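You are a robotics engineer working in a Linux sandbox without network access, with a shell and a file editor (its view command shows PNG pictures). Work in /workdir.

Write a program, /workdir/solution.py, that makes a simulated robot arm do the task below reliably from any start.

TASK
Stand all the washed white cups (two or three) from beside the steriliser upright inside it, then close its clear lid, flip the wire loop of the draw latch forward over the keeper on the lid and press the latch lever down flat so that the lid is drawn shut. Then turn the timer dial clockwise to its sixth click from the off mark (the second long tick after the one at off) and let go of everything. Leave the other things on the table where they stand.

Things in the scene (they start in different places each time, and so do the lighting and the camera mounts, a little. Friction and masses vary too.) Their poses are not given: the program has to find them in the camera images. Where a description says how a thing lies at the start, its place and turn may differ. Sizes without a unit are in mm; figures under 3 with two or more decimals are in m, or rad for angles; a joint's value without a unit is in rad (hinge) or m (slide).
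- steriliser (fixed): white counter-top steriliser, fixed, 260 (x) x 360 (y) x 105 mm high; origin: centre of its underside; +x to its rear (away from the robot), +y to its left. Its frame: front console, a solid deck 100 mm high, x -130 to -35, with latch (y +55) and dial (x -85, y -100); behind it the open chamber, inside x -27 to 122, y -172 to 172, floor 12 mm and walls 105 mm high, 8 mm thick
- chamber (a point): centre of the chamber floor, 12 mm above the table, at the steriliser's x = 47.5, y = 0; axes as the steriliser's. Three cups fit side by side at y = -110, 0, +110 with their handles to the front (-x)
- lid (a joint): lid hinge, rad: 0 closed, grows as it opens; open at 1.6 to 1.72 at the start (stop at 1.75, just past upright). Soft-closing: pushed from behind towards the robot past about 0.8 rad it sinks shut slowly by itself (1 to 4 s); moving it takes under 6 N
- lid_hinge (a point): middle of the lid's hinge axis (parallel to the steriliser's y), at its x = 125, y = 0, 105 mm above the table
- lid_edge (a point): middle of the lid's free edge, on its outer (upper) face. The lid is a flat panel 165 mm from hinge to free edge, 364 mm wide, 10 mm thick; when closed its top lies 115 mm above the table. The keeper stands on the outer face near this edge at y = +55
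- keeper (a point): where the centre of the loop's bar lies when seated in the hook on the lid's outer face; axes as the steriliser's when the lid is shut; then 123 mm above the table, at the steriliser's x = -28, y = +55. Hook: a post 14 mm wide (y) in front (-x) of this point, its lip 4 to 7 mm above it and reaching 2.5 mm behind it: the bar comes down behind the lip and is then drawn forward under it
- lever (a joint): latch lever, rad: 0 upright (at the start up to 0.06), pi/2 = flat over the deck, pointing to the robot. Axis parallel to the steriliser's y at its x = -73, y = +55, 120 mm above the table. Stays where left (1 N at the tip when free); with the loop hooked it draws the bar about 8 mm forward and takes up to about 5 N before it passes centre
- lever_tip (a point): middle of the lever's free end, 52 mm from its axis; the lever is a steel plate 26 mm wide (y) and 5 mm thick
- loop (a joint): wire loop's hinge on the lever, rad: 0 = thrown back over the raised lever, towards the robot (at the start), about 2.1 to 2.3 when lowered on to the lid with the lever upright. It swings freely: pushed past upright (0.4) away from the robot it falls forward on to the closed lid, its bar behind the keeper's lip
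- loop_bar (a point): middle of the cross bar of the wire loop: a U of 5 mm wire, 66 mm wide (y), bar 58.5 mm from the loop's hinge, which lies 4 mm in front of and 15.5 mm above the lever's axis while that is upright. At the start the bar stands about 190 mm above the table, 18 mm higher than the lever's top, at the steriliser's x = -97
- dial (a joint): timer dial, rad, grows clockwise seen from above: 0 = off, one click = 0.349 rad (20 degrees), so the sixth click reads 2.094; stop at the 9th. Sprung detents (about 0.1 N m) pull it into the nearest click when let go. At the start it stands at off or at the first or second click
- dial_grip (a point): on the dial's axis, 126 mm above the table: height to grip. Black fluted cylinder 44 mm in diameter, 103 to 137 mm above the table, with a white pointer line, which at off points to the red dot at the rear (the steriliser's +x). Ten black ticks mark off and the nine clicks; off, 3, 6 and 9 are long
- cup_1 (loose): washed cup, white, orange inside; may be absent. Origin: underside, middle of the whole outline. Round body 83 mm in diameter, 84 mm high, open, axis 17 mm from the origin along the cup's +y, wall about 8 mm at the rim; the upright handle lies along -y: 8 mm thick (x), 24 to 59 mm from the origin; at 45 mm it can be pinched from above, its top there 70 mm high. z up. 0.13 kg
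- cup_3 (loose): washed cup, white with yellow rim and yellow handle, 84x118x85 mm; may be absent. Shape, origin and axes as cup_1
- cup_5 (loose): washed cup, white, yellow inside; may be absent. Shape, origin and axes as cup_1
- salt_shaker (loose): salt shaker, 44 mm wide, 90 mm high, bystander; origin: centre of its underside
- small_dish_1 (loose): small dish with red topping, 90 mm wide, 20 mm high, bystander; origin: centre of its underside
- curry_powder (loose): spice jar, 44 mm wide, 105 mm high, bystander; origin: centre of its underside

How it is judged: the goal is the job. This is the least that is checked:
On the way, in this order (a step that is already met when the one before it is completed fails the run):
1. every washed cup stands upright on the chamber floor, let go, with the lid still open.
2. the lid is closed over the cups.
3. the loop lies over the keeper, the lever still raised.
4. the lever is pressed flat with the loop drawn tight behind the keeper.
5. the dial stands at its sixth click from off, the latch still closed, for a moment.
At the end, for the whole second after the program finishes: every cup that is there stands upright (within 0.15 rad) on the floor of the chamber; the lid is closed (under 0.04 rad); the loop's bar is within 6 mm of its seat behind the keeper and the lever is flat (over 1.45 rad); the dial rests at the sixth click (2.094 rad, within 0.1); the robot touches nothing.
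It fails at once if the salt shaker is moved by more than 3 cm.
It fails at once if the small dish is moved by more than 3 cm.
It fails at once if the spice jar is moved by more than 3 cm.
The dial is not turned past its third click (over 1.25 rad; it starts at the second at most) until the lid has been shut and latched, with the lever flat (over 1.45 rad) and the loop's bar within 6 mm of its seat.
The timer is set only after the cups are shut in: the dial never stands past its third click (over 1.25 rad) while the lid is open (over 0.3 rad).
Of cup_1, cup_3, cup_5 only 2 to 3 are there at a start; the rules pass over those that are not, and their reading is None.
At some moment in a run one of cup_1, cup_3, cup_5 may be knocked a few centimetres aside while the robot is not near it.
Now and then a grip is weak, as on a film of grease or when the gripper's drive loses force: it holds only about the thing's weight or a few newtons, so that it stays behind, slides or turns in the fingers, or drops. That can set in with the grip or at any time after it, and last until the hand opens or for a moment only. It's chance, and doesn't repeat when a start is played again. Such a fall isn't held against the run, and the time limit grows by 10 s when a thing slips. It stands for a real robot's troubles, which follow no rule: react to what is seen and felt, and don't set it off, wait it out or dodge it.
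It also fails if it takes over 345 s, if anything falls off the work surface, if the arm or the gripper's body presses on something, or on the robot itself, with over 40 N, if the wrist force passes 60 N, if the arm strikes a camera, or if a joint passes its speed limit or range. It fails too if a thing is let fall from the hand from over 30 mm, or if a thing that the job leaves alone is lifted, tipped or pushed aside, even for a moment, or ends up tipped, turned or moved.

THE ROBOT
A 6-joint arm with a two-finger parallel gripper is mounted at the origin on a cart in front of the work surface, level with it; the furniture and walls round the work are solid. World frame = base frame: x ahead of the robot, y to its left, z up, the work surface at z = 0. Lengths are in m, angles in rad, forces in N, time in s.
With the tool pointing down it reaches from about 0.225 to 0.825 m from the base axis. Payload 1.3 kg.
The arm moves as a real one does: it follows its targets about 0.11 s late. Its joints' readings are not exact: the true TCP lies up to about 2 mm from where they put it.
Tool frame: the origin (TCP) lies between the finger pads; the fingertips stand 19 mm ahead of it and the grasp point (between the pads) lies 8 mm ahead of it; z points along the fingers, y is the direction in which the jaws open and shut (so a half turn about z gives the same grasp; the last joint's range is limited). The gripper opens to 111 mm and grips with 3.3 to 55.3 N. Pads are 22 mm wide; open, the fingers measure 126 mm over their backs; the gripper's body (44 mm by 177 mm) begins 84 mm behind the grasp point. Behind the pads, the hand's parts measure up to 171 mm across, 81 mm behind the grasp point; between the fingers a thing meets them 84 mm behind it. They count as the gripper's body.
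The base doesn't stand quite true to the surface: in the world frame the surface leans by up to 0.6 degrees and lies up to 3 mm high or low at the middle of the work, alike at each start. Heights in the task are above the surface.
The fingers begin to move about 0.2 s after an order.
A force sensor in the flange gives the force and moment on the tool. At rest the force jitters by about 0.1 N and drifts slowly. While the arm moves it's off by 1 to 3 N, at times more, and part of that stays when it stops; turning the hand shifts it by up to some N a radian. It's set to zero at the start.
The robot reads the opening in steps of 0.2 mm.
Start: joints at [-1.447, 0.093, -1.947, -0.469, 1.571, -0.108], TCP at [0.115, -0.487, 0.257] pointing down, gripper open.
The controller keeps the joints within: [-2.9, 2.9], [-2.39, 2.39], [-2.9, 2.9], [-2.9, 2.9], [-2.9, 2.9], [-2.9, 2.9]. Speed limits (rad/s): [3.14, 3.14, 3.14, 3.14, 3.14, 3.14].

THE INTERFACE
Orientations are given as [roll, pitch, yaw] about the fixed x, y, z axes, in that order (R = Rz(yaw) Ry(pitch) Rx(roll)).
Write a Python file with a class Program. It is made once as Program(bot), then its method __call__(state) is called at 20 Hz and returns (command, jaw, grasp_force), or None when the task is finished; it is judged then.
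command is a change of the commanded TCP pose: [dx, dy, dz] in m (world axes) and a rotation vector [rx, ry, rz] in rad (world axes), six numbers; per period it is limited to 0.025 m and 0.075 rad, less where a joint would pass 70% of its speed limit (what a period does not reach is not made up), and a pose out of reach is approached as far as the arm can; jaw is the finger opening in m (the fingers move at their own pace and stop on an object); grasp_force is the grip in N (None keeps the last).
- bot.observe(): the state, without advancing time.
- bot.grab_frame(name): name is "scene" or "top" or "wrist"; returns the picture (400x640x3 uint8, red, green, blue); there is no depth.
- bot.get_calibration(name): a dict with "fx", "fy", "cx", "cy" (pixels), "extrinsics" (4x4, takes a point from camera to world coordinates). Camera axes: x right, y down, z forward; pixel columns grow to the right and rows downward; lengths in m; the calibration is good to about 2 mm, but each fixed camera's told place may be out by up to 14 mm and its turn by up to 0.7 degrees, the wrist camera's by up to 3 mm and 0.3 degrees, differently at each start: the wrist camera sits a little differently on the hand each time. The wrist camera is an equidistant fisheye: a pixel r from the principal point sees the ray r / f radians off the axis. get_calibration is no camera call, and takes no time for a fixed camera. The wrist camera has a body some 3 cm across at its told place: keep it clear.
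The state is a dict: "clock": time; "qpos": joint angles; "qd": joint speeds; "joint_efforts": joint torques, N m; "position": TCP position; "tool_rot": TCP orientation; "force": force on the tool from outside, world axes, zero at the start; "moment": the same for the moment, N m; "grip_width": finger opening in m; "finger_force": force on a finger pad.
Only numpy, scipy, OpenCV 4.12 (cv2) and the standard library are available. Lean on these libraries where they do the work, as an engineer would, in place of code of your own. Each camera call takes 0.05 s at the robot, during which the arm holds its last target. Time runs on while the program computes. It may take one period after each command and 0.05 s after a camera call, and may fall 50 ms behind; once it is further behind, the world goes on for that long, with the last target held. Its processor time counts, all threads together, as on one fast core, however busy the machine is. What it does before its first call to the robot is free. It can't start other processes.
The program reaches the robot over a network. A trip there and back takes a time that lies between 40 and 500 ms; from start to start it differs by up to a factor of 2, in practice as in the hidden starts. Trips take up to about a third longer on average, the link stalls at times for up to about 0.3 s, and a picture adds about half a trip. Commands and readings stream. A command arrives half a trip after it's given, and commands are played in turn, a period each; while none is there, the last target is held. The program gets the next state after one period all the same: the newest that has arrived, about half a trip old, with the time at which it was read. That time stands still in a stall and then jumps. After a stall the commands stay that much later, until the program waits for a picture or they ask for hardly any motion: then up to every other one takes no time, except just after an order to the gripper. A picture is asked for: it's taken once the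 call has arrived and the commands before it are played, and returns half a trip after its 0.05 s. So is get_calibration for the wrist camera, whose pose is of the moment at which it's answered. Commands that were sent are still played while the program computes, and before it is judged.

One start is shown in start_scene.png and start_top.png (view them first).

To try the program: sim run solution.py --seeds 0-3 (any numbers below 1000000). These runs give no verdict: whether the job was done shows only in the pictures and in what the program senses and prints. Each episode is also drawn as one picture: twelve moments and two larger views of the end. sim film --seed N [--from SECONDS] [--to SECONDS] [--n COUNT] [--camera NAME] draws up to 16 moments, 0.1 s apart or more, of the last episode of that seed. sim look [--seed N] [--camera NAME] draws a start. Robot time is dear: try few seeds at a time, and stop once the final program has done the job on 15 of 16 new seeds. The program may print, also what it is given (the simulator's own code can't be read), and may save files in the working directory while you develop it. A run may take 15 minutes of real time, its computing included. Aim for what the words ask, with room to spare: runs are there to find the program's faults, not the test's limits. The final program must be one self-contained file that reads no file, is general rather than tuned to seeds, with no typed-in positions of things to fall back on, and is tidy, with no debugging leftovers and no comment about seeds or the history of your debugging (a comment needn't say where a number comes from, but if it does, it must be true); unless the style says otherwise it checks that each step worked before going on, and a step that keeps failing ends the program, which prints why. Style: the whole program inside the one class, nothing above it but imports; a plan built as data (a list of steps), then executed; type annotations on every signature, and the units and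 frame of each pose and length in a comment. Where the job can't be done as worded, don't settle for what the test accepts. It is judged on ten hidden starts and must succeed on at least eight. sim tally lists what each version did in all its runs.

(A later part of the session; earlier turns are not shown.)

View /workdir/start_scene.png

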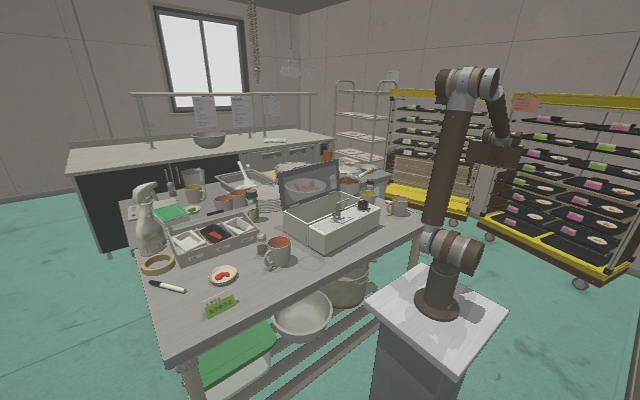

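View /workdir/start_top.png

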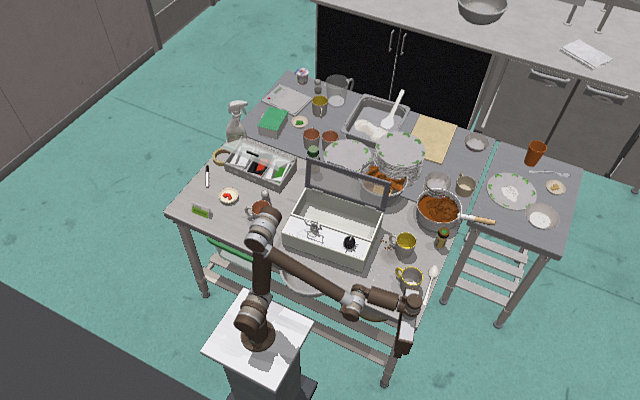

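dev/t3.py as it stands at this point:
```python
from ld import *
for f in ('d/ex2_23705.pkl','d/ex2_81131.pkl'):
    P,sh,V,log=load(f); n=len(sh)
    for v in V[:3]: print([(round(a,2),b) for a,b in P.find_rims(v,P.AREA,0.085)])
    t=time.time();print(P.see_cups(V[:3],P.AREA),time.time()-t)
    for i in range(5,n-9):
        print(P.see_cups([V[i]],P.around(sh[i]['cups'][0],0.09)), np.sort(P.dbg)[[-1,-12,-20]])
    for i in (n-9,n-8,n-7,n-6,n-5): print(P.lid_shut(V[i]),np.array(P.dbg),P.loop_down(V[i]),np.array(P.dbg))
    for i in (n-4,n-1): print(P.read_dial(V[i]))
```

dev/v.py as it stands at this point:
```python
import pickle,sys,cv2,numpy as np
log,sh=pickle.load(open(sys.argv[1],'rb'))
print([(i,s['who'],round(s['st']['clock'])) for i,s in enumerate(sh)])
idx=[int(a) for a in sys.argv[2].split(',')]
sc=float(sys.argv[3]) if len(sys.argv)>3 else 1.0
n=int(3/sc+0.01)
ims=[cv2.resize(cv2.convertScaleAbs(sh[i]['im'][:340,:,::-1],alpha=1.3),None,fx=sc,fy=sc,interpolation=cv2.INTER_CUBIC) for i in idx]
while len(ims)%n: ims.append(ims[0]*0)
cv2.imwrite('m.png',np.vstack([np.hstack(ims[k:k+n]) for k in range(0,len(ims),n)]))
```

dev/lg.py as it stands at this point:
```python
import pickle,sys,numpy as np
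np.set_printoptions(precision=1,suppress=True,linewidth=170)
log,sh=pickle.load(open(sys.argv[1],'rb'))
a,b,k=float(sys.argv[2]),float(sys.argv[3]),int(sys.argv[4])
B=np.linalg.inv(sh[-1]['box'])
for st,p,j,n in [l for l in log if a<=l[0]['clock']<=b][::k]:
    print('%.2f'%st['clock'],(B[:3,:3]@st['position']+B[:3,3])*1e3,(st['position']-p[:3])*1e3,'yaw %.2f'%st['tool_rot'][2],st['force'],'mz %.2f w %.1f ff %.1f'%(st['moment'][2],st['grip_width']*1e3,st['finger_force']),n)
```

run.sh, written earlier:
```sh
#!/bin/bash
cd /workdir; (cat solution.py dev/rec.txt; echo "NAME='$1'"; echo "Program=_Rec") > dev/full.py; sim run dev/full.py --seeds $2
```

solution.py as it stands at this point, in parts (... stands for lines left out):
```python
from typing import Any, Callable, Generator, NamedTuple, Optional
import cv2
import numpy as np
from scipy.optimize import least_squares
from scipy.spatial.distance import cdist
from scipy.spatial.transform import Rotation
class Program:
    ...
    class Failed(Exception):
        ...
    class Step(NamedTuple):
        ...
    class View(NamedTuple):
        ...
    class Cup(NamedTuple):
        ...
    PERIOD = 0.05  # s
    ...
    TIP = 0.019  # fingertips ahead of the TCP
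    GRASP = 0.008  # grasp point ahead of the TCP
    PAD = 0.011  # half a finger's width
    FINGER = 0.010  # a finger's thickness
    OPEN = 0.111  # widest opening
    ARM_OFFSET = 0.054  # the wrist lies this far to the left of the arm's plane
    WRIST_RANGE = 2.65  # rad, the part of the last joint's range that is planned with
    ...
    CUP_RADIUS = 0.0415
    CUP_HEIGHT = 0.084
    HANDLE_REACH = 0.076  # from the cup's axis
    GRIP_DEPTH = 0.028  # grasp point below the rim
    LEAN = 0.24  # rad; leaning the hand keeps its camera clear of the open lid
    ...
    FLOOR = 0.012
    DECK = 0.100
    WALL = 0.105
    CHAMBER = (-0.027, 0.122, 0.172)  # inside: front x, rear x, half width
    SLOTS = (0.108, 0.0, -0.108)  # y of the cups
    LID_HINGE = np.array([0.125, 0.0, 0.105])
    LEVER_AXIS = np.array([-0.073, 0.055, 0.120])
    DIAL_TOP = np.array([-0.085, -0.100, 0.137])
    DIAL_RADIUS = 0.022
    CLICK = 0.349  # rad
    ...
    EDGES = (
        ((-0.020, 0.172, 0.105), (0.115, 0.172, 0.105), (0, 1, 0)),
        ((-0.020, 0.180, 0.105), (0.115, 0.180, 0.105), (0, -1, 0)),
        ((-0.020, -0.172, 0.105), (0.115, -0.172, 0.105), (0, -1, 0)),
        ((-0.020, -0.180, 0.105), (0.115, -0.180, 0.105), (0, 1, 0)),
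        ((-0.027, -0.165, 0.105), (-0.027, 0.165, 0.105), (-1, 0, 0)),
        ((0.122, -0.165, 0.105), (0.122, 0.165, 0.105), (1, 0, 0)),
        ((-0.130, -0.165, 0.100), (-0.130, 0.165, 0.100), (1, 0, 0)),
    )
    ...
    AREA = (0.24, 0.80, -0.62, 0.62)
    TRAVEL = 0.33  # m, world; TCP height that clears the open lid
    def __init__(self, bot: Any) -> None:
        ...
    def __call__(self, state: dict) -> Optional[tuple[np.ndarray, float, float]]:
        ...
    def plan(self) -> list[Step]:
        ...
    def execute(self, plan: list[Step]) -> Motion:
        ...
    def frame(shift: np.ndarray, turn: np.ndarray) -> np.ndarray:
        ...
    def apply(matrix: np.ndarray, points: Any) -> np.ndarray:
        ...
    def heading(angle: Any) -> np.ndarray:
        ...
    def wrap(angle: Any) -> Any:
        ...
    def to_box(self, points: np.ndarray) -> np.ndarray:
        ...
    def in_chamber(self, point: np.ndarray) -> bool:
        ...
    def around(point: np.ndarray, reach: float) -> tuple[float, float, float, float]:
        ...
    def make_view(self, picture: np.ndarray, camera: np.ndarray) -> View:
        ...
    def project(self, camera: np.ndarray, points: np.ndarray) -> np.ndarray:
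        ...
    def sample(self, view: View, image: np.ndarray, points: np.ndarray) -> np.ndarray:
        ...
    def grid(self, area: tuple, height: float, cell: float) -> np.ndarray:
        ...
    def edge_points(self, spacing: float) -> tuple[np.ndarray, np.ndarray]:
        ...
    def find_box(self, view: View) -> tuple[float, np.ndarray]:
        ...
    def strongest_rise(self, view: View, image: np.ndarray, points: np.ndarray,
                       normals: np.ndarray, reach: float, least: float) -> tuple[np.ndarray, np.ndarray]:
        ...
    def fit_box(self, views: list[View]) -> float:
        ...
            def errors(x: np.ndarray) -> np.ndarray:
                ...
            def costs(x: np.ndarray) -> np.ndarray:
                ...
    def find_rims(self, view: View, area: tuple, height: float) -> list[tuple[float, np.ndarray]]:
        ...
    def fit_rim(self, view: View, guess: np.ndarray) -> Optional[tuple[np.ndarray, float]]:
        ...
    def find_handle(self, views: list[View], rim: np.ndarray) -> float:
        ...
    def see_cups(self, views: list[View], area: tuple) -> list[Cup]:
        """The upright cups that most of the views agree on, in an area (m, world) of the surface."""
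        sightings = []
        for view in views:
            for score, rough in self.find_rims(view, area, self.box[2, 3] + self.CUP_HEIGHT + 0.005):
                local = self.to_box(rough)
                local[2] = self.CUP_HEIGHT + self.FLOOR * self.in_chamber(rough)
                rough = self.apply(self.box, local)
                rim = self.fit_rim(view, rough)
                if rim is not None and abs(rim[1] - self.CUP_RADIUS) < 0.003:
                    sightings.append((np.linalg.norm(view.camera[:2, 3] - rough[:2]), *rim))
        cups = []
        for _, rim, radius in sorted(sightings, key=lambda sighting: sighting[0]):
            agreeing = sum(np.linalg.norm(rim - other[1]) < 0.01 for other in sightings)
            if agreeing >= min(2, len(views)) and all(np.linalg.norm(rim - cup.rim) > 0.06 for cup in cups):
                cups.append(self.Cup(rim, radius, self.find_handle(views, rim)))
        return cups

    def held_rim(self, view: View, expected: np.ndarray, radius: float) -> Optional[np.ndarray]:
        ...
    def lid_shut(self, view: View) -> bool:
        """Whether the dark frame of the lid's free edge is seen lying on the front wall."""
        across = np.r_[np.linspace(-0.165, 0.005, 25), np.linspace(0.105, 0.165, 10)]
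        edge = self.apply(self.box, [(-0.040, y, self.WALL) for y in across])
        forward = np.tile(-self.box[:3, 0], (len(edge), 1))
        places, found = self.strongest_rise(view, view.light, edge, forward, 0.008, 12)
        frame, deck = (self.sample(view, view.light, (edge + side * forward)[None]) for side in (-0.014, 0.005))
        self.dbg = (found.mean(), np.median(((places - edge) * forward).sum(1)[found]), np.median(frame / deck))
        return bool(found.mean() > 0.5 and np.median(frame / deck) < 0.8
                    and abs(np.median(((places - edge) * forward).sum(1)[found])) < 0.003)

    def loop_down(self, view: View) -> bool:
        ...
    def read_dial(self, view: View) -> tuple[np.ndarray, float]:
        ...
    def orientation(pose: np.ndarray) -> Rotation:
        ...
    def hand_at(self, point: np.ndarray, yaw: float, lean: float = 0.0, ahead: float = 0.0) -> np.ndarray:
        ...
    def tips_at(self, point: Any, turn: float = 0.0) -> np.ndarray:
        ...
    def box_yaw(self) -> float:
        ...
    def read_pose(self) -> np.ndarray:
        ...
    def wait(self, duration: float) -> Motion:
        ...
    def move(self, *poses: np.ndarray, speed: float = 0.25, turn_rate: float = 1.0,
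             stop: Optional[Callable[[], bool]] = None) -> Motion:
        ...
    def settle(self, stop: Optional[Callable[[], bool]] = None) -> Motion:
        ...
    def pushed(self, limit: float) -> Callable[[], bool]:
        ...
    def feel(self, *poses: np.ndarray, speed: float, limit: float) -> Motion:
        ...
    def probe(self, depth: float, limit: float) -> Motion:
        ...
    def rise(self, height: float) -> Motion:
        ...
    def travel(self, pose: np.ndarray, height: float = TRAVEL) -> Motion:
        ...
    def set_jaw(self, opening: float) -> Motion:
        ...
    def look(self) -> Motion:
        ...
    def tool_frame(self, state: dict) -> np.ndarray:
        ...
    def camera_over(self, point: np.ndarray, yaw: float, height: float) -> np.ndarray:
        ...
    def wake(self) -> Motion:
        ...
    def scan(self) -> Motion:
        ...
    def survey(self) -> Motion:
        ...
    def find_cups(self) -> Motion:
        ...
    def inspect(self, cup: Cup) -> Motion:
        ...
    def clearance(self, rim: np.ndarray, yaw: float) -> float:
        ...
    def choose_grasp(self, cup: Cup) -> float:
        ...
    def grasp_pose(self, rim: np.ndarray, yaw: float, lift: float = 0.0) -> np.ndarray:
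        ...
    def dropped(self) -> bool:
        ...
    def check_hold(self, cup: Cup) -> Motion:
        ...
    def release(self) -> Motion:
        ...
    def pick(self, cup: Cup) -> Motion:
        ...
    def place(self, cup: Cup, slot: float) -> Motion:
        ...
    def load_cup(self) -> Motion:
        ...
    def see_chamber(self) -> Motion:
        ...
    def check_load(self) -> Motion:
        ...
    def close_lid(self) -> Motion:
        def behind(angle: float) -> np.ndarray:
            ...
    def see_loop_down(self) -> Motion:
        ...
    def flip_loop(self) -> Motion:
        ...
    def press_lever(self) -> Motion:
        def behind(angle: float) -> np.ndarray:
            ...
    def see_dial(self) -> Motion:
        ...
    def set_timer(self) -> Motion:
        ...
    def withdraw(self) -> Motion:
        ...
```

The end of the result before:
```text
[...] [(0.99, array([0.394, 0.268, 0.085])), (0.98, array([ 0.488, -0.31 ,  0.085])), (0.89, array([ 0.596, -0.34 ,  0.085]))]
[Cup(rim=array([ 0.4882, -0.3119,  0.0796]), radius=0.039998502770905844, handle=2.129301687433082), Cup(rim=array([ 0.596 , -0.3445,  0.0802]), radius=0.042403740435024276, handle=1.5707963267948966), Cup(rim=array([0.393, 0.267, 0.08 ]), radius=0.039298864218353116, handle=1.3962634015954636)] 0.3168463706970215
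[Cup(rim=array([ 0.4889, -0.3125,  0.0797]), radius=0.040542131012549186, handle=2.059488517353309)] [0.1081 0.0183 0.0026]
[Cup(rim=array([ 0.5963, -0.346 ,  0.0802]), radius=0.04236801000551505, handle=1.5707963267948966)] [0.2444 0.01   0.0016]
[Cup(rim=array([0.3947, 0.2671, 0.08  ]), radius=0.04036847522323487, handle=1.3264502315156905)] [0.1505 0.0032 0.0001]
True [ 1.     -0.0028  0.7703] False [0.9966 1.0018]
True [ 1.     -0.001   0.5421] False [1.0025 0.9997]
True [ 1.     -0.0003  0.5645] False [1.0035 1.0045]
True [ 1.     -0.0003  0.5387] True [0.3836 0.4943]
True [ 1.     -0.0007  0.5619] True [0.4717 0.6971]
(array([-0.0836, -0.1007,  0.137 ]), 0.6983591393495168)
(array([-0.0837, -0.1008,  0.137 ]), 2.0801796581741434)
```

```bash
cd /workdir; sed -i 's/for side in (-0.014, 0.005))/for side in (-0.009, 0.005))/; s/abs(rim\[1\] - self.CUP_RADIUS) < 0.003:/abs(rim[1] - self.CUP_RADIUS) < 0.004:/' solution.py; python3 dev/t3.py | grep -E "^(True|False)"; dev/run.sh a 0-1
```

```text
False [ 1.     -0.0028  1.0157] False [0.9916 0.9985]
True [ 1.     -0.0005  0.5052] False [0.9991 0.9986]
True [1.     0.     0.5104] False [0.9942 0.9969]
True [ 1.     -0.0002  0.5095] True [0.7941 0.5847]
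True [ 1.     -0.0003  0.5082] True [0.7131 0.6701]
False [ 1.     -0.0028  1.0723] False [0.9966 1.0018]
True [ 1.     -0.001   0.5507] False [1.0025 0.9997]
True [ 1.     -0.0003  0.57  ] False [1.0035 1.0045]
True [ 1.     -0.0003  0.5385] True [0.3836 0.4943]
True [ 1.     -0.0007  0.5673] True [0.4717 0.6971]
seed 0: ran (144.67 s, 0.75 s of it while the program computed)
  peaks (forces smoothed over 0.04 s; joint_speed as a share of its limit): {'wrist_N': 20.27, 'joint_speed': 0.37}
  printed:
    pre [0.0019 0.0001 0.    ] 0.04323197220167912 0.0429589438525028 handle 2.1642082724729685 yaw 2.164208272472969 gap 0.1110481170049556
    hold [0.002  0.0011 0.0028] 0.080598 20.000708509811602
    hold [ 0.0001 -0.0013  0.0018] 0.080598 20.001081782020265
    touch True -0.003556628892844027
    chamber [(array([0.0319, 0.1116, 0.096 ]), 0.0431, 6.04)]
    pre [-0.0009  0.0004  0.    ] 0.04086277536342133 0.040491929510037744 handle 2.3736477827122884 yaw -0.7679448708775045 gap 0.08717426645342487
    hold [-0.0001 -0.0018  0.0021] 0.080396 20.014778209588258
    hold [ 0.0003 -0.001   0.0018] 0.080396 20.014739147136424
    touch True -0.0031189116584180165
    chamber [(array([0.0319, 0.1111, 0.096 ]), 0.0431, 6.04), (array([ 0.0621, -0.1086,  0.096 ]), 0.0396, 5.55)]
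    pre [0.0003 0.0016 0.    ] 0.04028858278423178 0.04059627467707339 handle 1.3962634015954636 yaw -1.7453292519943284 gap 0.19859458690982346
    hold [-0.0011 -0.0003  0.0008] 0.080598 19.93306172060457
    hold [-0.     -0.     -0.0008] 0.080598 19.9333068709916
    touch True 0.001300014323716417
    chamber [(array([ 0.0611, -0.0007,  0.096 ]), 0.0402, 3.14), (array([0.0319, 0.1112, 0.096 ]), 0.0431, 6.04), (array([ 0.0616, -0.1085,  0.096 ]), 0.0394, 5.55)]
    lid (np.float64(1.0), np.float64(0.0007500000000000338), np.float32(0.43630892))
    lid (np.float64(1.0), np.float64(0.0007500000000000337), np.float32(0.43688715))
    loop [np.float32(0.70452523), np.float32(0.5770926)]
    lever True 0.12567008698509666
    loop [np.float32(0.7209808), np.float32(0.6517836)]
    dial [-0.0839 -0.102   0.137 ] 0.9771360871480961
    dial [-0.084  -0.1021  0.137 ] 5.975883434213638
    Done after 143 s.
    tag 57829
seed 1: ran (110.7 s, 0.68 s of it while the program computed)
  peaks (forces smoothed over 0.04 s; joint_speed as a share of its limit): {'wrist_N': 16.21, 'joint_speed': 0.36}
  printed:
    pre [ 0.0007 -0.0013  0.    ] 0.04126985612002074 0.041005876029913894 handle 1.3962634015954636 yaw 1.3962634015954638 gap 0.1258446403380106
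    hold [0.0008 0.001  0.0018] 0.080598 20.00548455151759
    hold [ 0.0004 -0.0002  0.0015] 0.080598 20.005654293707416
    touch True -0.0030323426789690827
    chamber [(array([0.0136, 0.1311, 0.096 ]), 0.0406, 0.11)]
    pre [0.0003 0.0003 0.    ] 0.042550700884266886 0.04253870989475352 handle 1.53588974175501 yaw -1.6057029118347828 gap 0.24783387910841082
    hold [ 0.0001 -0.001   0.0015] 0.080598 19.947341400593643
    hold [0.0009 0.0005 0.001 ] 0.080598 19.946553311102377
    touch True -0.001306103238465986
    chamber [(array([ 0.0608, -0.1095,  0.096 ]), 0.0427, 2.93), (array([0.0136, 0.1306, 0.096 ]), 0.0404, 0.11)]
    lid (np.float64(1.0), np.float64(0.002999999999999999), np.float32(0.47841364))
    lid (np.float64(1.0), np.float64(0.0027499999999999907), np.float32(0.47832105))
    loop [np.float32(0.69978637), np.float32(0.7581342)]
    lever True 0.12536161893973413
    loop [np.float32(0.5931914), np.float32(0.67795813)]
    dial [-0.0843 -0.0997  0.137 ] 2.001121871071781
    dial [-0.0844 -0.0998  0.137 ] 5.919831498450129
    Done after 109 s.
    tag 59990
seed 0 drawn, picture: /workdir/pics/film_6_0.png
seed 1 drawn, picture: /workdir/pics/film_6_1.png
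2 run
```

View /workdir/pics/film_6_0.png

```bash
cd /workdir; python3 dev/v.py d/a_59990.pkl 2,5,6,7,8,9,10,11,12,13,14,15,16,17,18; python3 dev/lg.py d/a_59990.pkl 26 46 5
```

View /workdir/m.png

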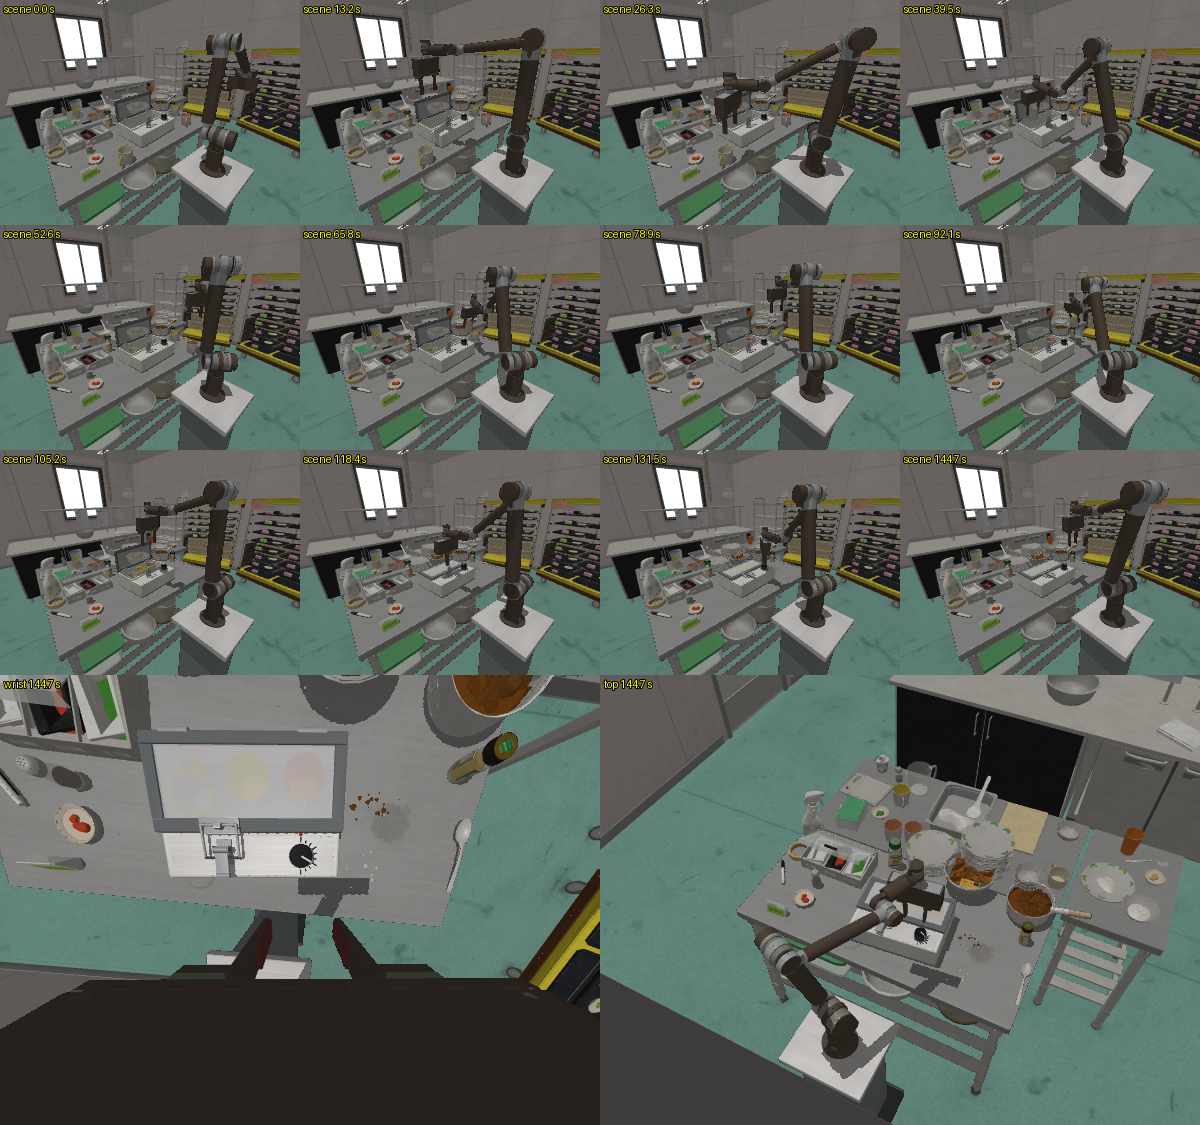

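```text
Traceback (most recent call last):
  File "/workdir/dev/v.py", line 2, in <module>
    log,sh=pickle.load(open(sys.argv[1],'rb'))
           ~~~~~~~~~~~^^^^^^^^^^^^^^^^^^^^^^^^
ModuleNotFoundError: No module named 'program'
Traceback (most recent call last):
  File "/workdir/dev/lg.py", line 3, in <module>
    log,sh=pickle.load(open(sys.argv[1],'rb'))
           ~~~~~~~~~~~^^^^^^^^^^^^^^^^^^^^^^^^
ModuleNotFoundError: No module named 'program'
```

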